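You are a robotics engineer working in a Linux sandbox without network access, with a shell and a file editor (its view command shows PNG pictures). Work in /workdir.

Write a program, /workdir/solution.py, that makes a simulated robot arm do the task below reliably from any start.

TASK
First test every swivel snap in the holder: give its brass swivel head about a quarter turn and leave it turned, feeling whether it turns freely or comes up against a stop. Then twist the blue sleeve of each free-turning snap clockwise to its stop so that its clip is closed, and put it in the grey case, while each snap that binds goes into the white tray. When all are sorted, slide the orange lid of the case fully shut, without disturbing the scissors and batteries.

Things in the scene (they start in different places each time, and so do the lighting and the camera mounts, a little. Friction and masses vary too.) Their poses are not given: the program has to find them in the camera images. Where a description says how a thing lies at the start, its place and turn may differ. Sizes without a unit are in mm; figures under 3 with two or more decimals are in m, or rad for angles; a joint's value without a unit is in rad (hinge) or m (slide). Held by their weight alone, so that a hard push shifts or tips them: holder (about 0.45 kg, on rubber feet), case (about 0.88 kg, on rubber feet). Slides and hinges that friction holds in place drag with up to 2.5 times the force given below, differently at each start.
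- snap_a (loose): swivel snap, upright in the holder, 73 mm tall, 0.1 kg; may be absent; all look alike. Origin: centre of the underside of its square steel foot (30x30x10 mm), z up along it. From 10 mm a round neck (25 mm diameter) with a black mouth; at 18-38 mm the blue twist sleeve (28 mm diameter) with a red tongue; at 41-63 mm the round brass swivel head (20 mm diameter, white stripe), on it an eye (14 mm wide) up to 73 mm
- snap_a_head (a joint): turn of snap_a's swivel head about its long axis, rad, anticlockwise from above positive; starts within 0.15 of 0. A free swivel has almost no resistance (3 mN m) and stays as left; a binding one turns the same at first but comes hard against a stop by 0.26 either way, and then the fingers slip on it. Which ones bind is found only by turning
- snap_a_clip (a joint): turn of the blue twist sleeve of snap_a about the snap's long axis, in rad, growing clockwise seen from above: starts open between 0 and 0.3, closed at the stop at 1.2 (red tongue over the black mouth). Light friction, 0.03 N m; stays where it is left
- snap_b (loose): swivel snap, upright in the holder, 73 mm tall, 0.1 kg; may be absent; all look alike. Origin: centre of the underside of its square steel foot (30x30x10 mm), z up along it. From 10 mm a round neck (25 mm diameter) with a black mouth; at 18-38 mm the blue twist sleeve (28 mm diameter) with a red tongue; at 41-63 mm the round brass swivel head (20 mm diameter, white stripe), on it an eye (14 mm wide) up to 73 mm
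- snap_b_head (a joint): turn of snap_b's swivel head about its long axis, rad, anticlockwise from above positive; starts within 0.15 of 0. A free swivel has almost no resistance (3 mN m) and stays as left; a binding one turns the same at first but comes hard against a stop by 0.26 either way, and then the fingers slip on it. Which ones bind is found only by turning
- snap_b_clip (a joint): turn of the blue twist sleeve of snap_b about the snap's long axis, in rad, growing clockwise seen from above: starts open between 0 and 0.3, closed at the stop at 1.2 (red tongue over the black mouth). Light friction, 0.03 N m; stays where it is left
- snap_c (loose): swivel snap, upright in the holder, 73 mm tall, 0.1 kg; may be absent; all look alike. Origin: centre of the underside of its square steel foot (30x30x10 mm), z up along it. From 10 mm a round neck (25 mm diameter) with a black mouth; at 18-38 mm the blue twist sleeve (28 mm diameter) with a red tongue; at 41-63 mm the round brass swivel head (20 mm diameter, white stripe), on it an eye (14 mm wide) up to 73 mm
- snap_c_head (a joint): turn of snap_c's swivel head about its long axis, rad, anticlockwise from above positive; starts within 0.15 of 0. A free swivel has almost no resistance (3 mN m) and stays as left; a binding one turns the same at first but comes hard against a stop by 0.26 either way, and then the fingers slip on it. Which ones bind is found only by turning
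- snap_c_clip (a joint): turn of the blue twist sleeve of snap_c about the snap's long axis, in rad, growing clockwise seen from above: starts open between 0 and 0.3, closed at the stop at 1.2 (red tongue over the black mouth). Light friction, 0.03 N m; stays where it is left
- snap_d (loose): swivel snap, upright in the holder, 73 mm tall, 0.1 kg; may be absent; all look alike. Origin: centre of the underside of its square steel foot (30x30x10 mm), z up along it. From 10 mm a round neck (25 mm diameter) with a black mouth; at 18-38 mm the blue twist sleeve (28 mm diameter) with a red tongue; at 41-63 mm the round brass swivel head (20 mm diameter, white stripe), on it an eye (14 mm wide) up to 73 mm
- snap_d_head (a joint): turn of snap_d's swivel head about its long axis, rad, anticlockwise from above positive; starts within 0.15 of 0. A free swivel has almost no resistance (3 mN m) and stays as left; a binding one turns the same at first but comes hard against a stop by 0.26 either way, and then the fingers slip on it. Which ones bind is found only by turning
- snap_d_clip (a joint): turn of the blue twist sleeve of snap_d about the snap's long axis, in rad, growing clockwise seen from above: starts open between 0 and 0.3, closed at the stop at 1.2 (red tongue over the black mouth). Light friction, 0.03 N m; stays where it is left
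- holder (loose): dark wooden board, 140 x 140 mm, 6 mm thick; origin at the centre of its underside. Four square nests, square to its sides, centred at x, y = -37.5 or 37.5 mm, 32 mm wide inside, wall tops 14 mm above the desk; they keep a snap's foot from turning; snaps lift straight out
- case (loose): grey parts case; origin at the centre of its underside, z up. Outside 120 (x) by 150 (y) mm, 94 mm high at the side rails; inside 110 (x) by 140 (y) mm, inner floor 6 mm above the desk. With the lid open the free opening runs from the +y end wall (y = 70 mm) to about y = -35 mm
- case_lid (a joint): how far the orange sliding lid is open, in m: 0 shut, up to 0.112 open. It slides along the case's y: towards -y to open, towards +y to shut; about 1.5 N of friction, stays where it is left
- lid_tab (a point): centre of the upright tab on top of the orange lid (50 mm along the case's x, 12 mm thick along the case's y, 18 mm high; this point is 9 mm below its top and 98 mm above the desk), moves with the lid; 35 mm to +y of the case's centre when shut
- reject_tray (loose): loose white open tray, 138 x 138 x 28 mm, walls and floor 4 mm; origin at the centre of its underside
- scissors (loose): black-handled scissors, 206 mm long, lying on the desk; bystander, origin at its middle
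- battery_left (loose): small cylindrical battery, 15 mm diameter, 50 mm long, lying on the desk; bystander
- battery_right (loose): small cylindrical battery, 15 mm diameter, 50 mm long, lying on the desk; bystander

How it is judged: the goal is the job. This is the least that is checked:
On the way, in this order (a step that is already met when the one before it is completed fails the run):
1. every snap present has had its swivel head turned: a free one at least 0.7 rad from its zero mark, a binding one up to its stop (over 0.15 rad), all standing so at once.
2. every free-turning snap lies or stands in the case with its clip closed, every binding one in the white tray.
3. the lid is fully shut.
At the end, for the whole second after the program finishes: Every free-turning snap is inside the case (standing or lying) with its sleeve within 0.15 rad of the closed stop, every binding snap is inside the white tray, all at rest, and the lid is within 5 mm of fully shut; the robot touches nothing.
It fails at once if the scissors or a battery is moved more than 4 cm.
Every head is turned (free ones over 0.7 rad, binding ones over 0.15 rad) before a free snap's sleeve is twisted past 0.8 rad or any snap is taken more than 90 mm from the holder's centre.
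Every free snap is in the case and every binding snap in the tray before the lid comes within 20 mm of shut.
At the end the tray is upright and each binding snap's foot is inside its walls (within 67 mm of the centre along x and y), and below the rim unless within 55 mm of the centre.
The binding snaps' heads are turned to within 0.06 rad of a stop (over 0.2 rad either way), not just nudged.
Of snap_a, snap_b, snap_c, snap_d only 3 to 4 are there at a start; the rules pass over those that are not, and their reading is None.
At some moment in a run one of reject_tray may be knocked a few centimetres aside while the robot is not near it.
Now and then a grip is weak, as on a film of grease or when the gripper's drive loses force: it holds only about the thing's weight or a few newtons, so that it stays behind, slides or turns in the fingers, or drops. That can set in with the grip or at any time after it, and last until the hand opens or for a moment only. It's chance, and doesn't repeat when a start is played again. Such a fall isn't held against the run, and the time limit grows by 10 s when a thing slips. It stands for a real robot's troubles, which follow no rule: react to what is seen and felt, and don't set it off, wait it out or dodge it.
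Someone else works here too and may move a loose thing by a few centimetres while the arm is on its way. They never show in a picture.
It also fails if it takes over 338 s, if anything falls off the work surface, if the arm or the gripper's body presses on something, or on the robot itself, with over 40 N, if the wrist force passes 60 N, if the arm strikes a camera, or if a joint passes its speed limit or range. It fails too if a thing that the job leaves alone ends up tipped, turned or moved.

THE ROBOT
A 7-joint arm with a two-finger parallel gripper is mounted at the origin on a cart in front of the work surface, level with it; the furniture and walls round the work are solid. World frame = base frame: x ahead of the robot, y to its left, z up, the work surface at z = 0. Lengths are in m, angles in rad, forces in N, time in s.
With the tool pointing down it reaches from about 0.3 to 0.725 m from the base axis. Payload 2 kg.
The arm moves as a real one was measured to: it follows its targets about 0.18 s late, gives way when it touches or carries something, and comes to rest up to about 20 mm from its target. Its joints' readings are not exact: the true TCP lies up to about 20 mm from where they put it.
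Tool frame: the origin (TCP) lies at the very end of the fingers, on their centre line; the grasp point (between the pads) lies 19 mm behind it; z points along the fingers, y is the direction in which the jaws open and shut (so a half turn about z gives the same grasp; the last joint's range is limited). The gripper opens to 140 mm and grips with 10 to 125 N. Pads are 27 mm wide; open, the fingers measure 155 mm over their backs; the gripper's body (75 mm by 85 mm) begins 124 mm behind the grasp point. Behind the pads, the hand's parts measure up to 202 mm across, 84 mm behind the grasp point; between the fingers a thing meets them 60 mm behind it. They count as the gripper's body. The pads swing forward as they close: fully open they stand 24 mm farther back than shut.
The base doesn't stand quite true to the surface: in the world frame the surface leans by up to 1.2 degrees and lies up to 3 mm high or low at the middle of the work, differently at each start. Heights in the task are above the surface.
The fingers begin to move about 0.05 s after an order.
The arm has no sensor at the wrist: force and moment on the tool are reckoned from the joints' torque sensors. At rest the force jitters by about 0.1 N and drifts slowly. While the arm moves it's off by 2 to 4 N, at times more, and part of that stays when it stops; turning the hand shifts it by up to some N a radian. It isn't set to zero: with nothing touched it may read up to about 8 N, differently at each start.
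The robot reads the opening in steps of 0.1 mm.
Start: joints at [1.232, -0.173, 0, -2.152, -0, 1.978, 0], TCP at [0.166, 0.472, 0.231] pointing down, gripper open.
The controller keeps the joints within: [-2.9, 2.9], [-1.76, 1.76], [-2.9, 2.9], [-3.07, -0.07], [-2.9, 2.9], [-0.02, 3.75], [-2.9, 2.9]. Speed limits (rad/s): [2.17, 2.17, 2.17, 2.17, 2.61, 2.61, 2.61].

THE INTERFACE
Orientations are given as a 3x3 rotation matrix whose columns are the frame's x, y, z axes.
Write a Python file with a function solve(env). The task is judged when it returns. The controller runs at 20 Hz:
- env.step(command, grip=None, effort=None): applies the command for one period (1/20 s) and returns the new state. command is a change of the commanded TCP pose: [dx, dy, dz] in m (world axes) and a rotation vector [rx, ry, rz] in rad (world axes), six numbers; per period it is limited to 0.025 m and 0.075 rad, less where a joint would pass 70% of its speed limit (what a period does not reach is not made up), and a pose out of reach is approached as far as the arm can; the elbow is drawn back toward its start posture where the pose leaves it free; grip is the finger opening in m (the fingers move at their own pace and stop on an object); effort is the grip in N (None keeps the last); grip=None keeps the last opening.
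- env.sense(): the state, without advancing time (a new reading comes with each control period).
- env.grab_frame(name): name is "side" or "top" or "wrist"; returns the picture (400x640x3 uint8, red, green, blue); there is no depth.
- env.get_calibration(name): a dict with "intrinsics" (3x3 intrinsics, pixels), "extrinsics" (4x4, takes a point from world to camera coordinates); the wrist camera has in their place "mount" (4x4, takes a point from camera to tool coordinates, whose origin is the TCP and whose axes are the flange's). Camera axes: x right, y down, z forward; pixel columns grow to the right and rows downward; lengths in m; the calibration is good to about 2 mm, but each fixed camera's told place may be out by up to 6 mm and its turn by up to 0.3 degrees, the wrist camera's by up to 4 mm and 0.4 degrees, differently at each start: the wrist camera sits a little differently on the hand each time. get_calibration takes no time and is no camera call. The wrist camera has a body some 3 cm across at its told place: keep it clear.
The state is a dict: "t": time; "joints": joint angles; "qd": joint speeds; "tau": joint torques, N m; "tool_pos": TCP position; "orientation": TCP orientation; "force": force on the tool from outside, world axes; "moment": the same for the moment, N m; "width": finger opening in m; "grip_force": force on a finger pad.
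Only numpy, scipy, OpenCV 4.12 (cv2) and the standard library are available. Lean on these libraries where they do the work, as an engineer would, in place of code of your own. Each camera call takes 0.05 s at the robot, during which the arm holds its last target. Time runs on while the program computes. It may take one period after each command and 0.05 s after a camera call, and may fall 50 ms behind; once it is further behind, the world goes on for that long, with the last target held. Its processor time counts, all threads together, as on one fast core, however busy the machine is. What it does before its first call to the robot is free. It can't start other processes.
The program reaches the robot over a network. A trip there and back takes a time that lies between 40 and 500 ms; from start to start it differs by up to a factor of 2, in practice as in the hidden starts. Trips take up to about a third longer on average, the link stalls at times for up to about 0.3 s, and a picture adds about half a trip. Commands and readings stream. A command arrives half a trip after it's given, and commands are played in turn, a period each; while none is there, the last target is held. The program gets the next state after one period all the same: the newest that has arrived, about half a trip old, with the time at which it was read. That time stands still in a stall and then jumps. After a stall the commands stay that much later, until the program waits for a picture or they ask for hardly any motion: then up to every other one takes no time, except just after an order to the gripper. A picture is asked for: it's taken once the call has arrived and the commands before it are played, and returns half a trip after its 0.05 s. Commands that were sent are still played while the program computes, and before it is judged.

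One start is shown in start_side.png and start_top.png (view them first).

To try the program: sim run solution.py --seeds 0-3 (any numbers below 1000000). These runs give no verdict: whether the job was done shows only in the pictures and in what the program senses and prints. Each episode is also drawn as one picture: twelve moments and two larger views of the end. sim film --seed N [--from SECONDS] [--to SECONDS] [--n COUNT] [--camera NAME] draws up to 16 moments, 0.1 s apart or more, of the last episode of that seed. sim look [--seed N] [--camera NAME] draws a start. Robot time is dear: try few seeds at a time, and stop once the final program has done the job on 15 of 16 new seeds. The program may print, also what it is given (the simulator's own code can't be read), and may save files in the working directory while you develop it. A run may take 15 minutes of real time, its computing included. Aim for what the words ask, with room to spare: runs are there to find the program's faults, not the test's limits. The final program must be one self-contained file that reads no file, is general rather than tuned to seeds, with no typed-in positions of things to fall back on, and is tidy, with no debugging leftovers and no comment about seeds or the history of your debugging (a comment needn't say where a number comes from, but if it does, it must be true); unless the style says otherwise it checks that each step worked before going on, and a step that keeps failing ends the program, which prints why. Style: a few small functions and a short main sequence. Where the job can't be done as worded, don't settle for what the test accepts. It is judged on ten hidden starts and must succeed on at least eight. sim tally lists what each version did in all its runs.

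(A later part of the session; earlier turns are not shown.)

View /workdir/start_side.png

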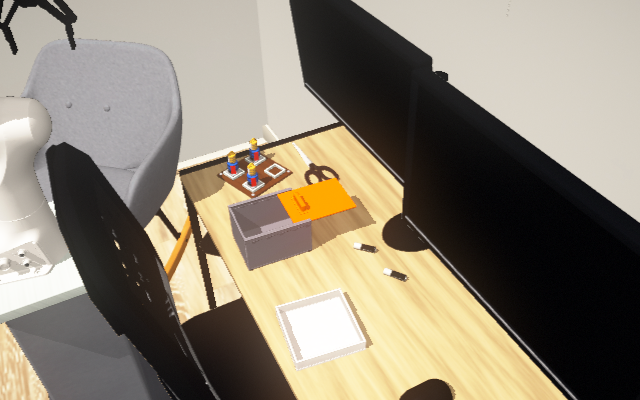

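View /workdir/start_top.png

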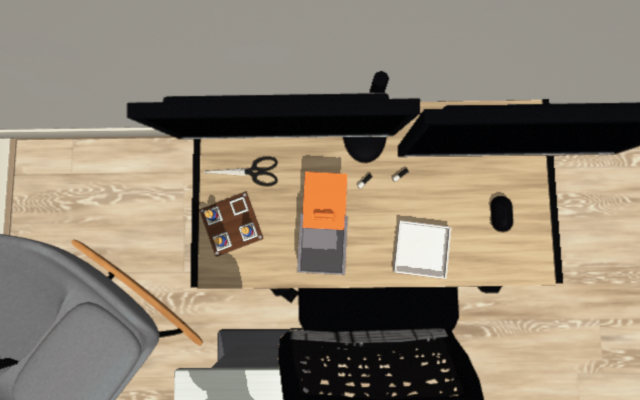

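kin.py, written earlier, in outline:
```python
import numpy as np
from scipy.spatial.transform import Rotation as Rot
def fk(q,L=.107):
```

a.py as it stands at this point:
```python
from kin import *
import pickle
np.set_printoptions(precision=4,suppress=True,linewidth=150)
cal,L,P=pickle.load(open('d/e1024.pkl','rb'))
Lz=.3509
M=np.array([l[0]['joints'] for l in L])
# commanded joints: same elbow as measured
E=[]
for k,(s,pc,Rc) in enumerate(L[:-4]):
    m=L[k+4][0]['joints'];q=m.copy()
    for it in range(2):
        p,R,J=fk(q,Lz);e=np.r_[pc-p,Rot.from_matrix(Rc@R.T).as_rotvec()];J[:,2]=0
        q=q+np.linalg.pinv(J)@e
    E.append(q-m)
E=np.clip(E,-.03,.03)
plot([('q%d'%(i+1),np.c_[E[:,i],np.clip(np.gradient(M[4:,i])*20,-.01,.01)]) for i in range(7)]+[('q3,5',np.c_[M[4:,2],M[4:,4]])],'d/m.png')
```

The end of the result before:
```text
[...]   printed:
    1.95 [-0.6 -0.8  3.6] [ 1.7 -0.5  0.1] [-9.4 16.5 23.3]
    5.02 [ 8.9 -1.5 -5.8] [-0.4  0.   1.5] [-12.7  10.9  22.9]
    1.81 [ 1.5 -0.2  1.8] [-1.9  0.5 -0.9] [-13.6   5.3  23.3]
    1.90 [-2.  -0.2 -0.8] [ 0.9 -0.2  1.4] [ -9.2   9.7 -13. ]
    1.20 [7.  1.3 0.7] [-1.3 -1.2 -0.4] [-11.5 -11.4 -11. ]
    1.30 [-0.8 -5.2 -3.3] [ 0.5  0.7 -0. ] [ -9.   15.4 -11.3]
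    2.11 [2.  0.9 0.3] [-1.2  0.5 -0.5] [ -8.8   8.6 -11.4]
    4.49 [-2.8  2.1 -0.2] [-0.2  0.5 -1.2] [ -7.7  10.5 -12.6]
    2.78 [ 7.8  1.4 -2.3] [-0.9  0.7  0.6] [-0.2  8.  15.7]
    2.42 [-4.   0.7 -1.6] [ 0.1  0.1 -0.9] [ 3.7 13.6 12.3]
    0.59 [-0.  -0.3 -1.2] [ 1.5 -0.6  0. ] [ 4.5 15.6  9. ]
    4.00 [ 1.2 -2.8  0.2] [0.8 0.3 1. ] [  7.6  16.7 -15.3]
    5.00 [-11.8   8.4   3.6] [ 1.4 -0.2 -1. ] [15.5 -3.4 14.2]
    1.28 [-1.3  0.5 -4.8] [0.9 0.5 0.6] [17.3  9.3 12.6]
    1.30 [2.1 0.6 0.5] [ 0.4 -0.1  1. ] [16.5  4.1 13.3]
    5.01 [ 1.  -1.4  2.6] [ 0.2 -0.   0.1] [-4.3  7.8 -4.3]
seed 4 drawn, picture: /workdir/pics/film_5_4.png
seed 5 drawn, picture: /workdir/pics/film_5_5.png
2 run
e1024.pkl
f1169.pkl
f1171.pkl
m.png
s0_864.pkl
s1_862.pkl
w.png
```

```bash
cd /workdir; cat > a.py <<'E'
from kin import *
import pickle,cv2
np.set_printoptions(precision=4,suppress=True,linewidth=150)
cal,L,P=pickle.load(open('d/f1169.pkl','rb'))
L=L[130:700]
X=np.array([l[0]['tool_pos'] for l in L]);C=np.array([l[1] for l in L]);M=np.array([l[0]['joints'] for l in L])
plot([('e%d'%i,np.clip(X-C,-.01,.01)[:,i]) for i in range(3)]+[('qd',np.clip(np.gradient(M,axis=0)*20,-.03,.03)),('F',[l[0]['force'] for l in L]),('M',[l[0]['moment'][2] for l in L])],'d/m.png')
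print(len(P))
ims=[P[i][1][...,::-1] for i in [2,3,4,5,6,17,18,19,20]]
cv2.imwrite('d/w.png',np.vstack([np.hstack(ims[i:i+3]) for i in range(0,9,3)]))
ims=[cv2.resize(P[i][1][::,160:480,::-1],None,fx=3,fy=3,interpolation=cv2.INTER_CUBIC) for i in [21,22]]
cv2.imwrite('d/x.png',np.hstack(ims))
E
python3 a.py
```

View /workdir/d/m.png

View /workdir/d/w.png

View /workdir/d/x.png

```text
24
```

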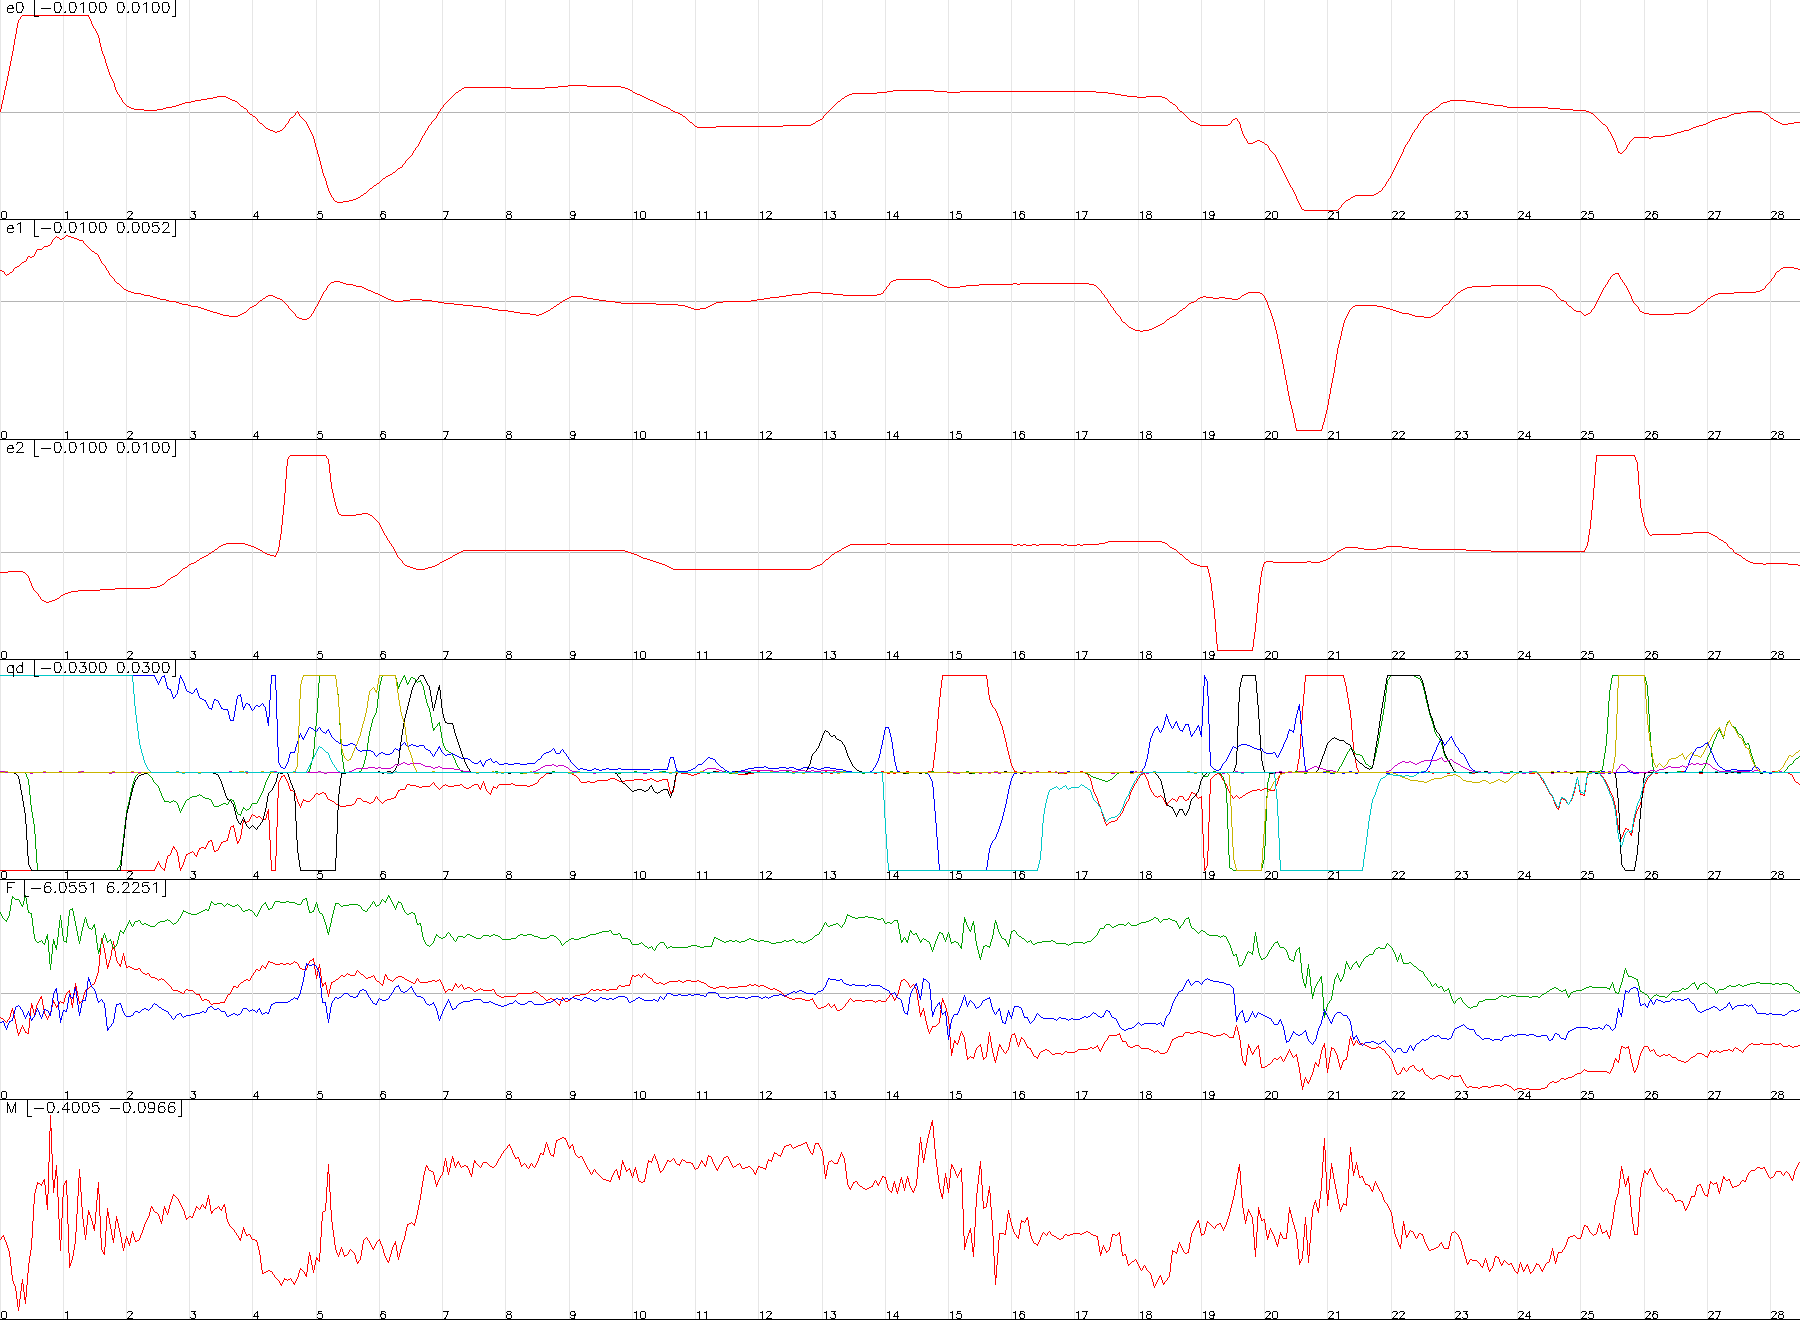

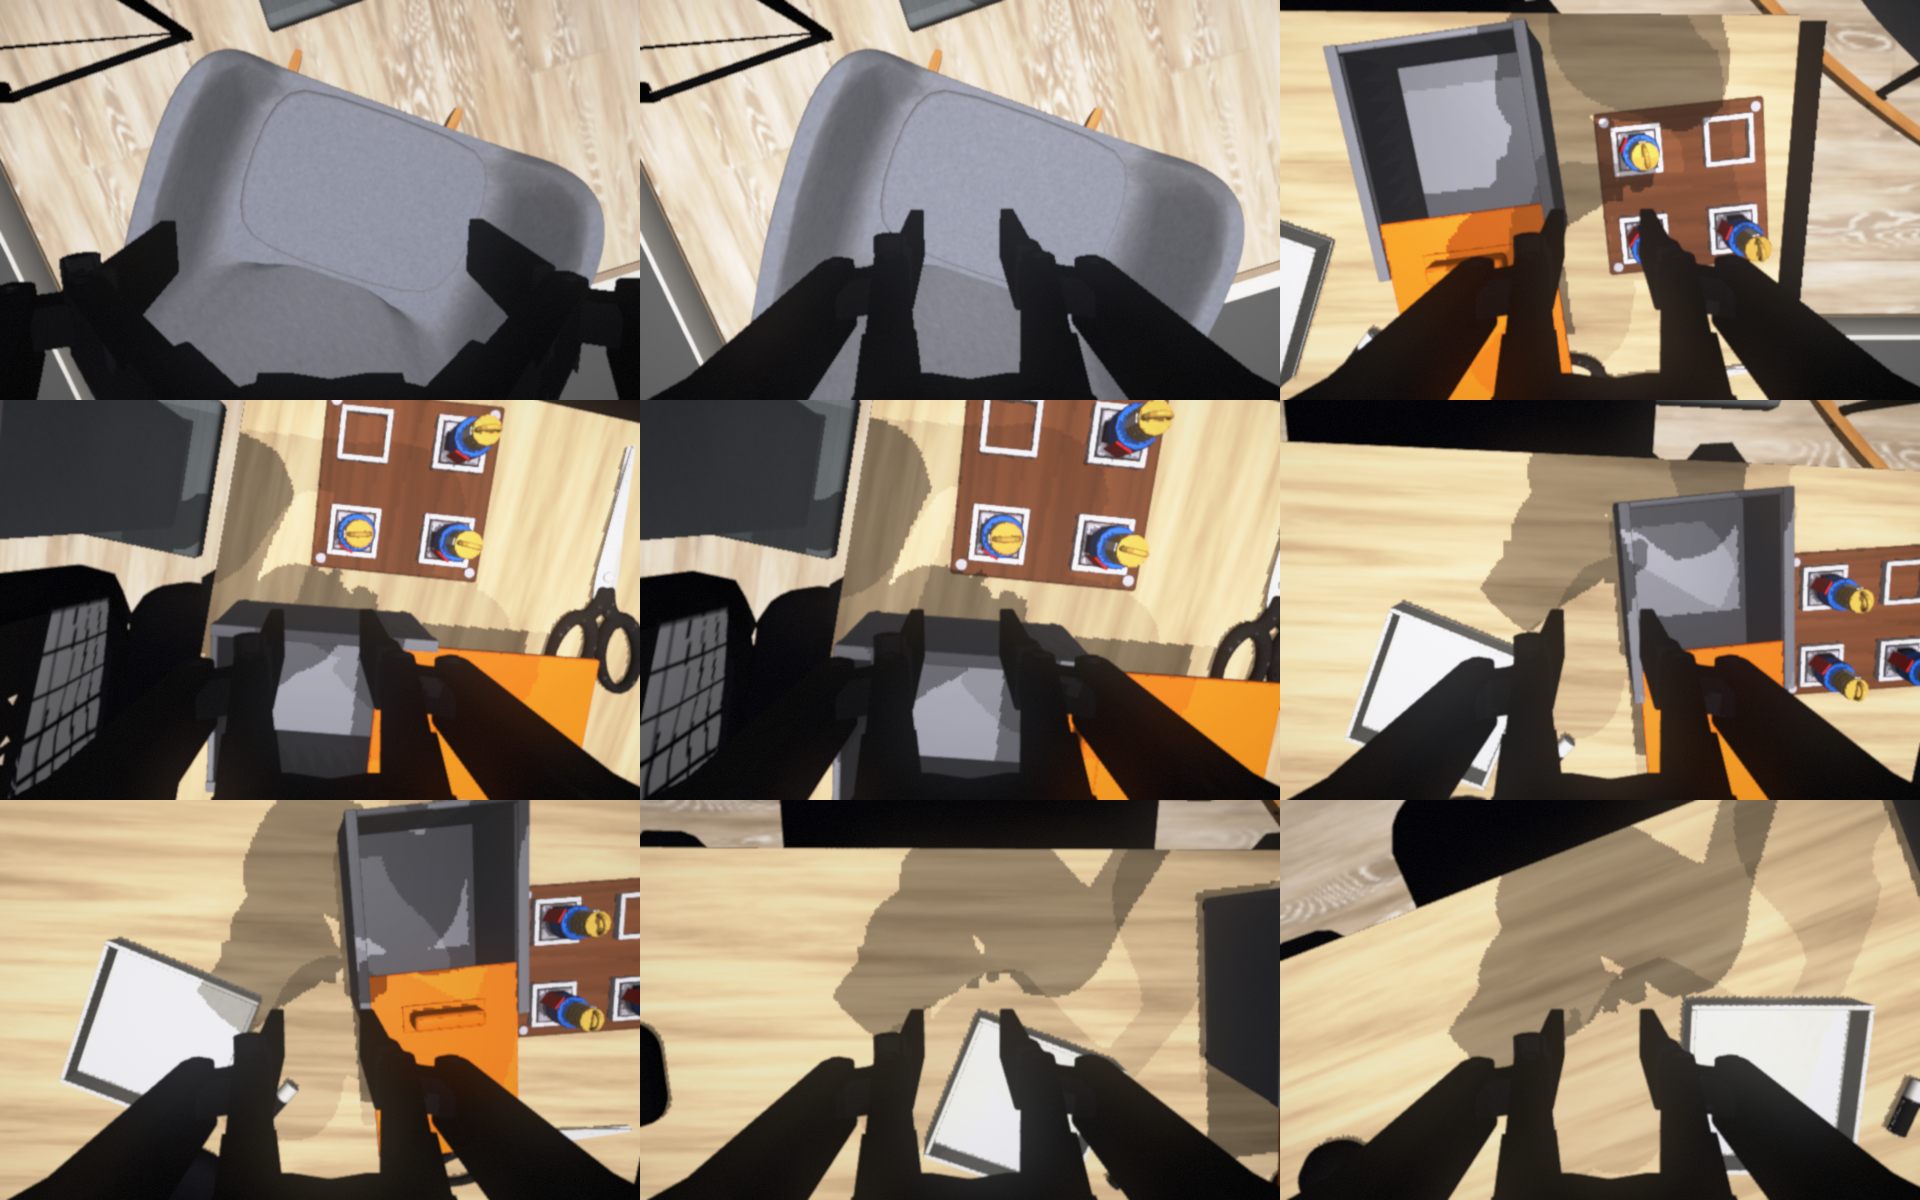

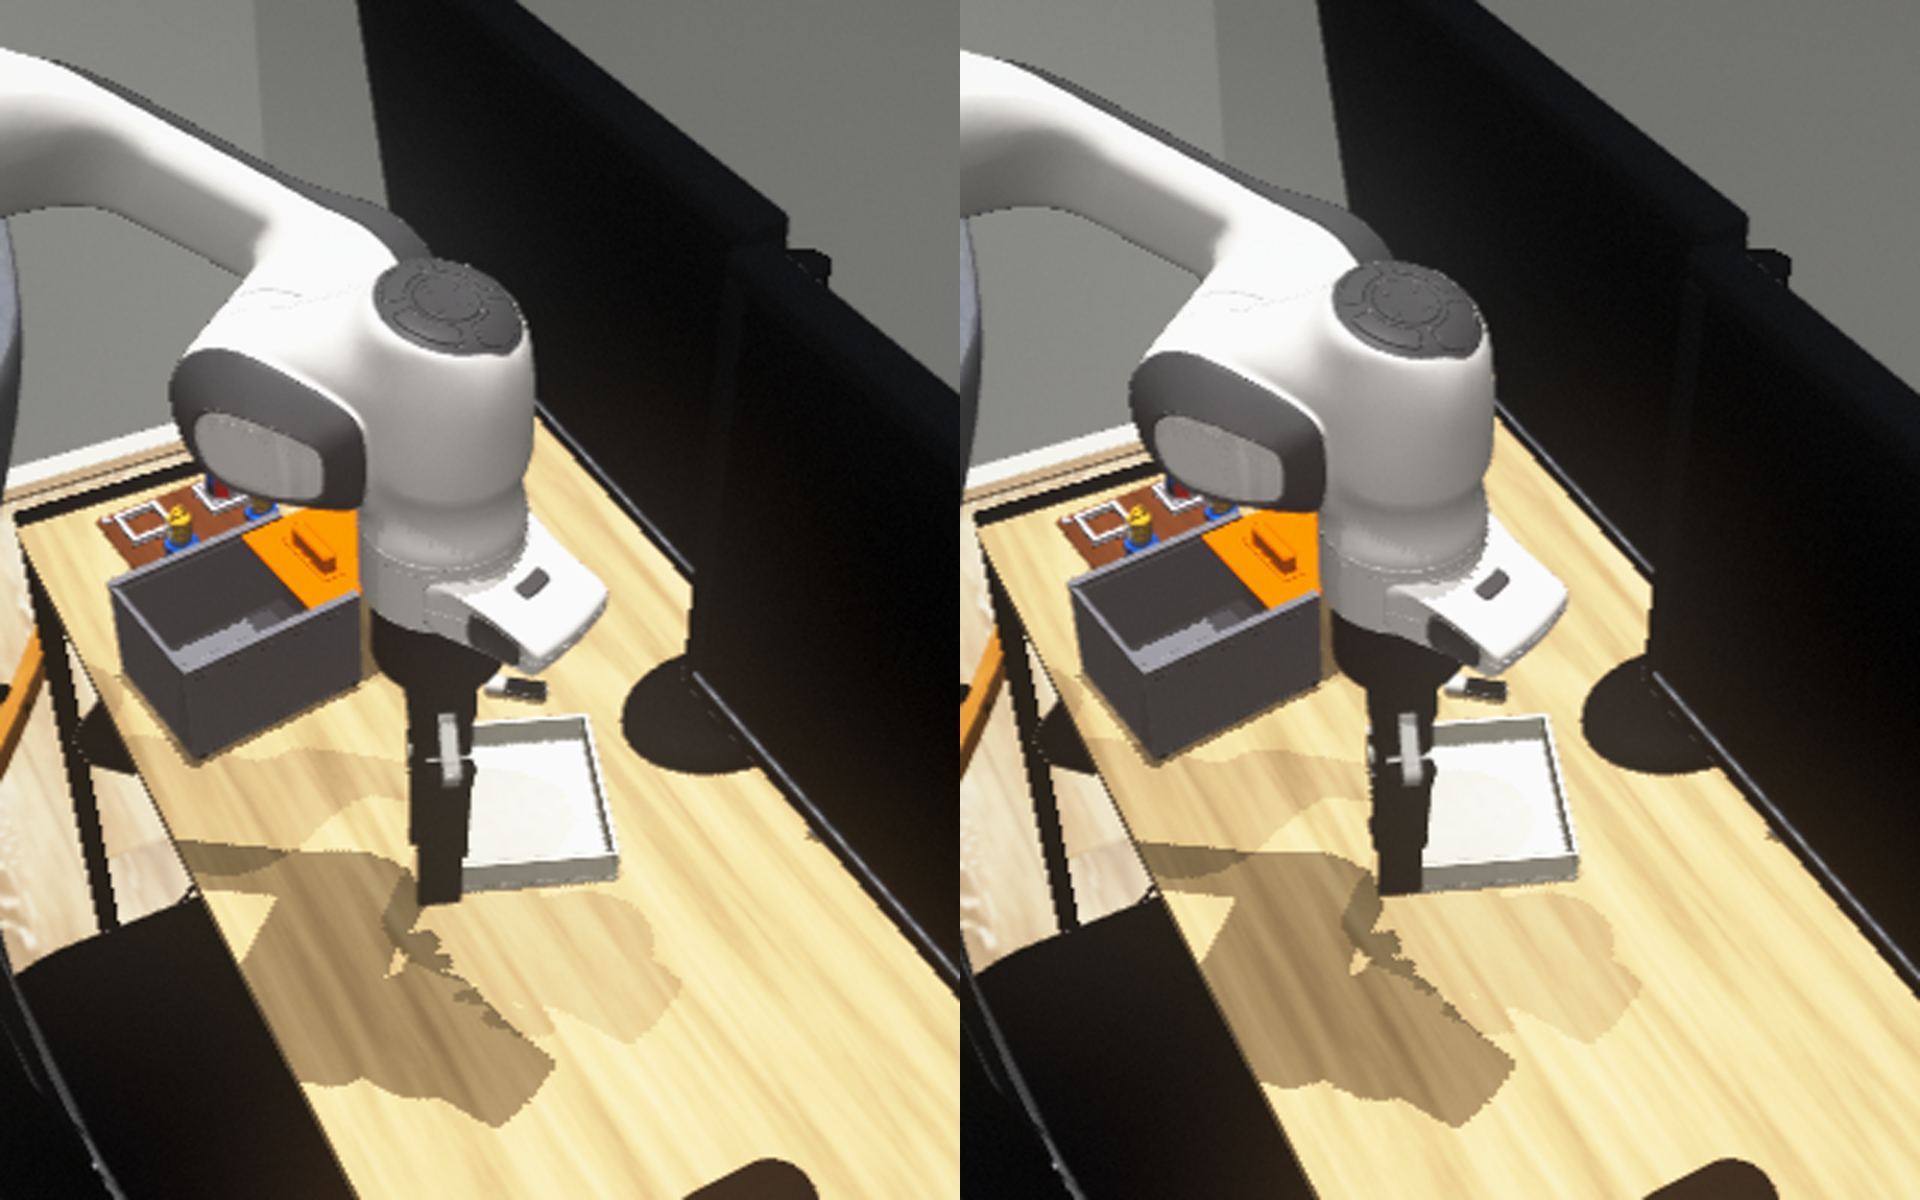

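```bash
cd /workdir; cat > a.py <<'E'
from kin import *
import pickle,cv2
P4=pickle.load(open('d/f1169.pkl','rb'))[2];P5=pickle.load(open('d/f1171.pkl','rb'))[2];P0=pickle.load(open('d/e1024.pkl','rb'))[2]
z=lambda im,x,y,w,h,f:cv2.resize(im[y:y+h,x:x+w,::-1],None,fx=f,fy=f,interpolation=cv2.INTER_CUBIC)
cv2.imwrite('d/m.png',np.vstack([np.hstack([z(P0[31][1],220,100,320,240,3),z(P4[4][1],20,0,320,240,3)]),np.hstack([z(P5[18][1],200,0,320,240,3),z(P5[4][1],200,30,320,240,3)])]))
def feats(im):
    f=im.astype(np.float32);r,g,b=f[...,0],f[...,1],f[...,2]
    rho=(r-g)/(r+g+20);Y=(g-b)/(g+b+20);w=(r-b)/(r+b+20)
    return [im[...,::-1]]+[cv2.applyColorMap(np.clip(x*128/s+128,0,255).astype(np.uint8),cv2.COLORMAP_TURBO) for x,s in [(w,.7),(np.minimum(Y-rho,Y),.4)]]
cv2.imwrite('d/w.png',np.vstack([np.hstack(feats(p[1])) for p in [P0[6],P4[4],P5[4],P5[18]]]))
L=pickle.load(open('d/f1169.pkl','rb'))[1][130:700]
plot([('tau7',[l[0]['tau'][6] for l in L]),('q7',[l[0]['joints'][6] for l in L])],'d/x.png')
E
python3 a.py
```

View /workdir/d/m.png

View /workdir/d/w.png

View /workdir/d/x.png

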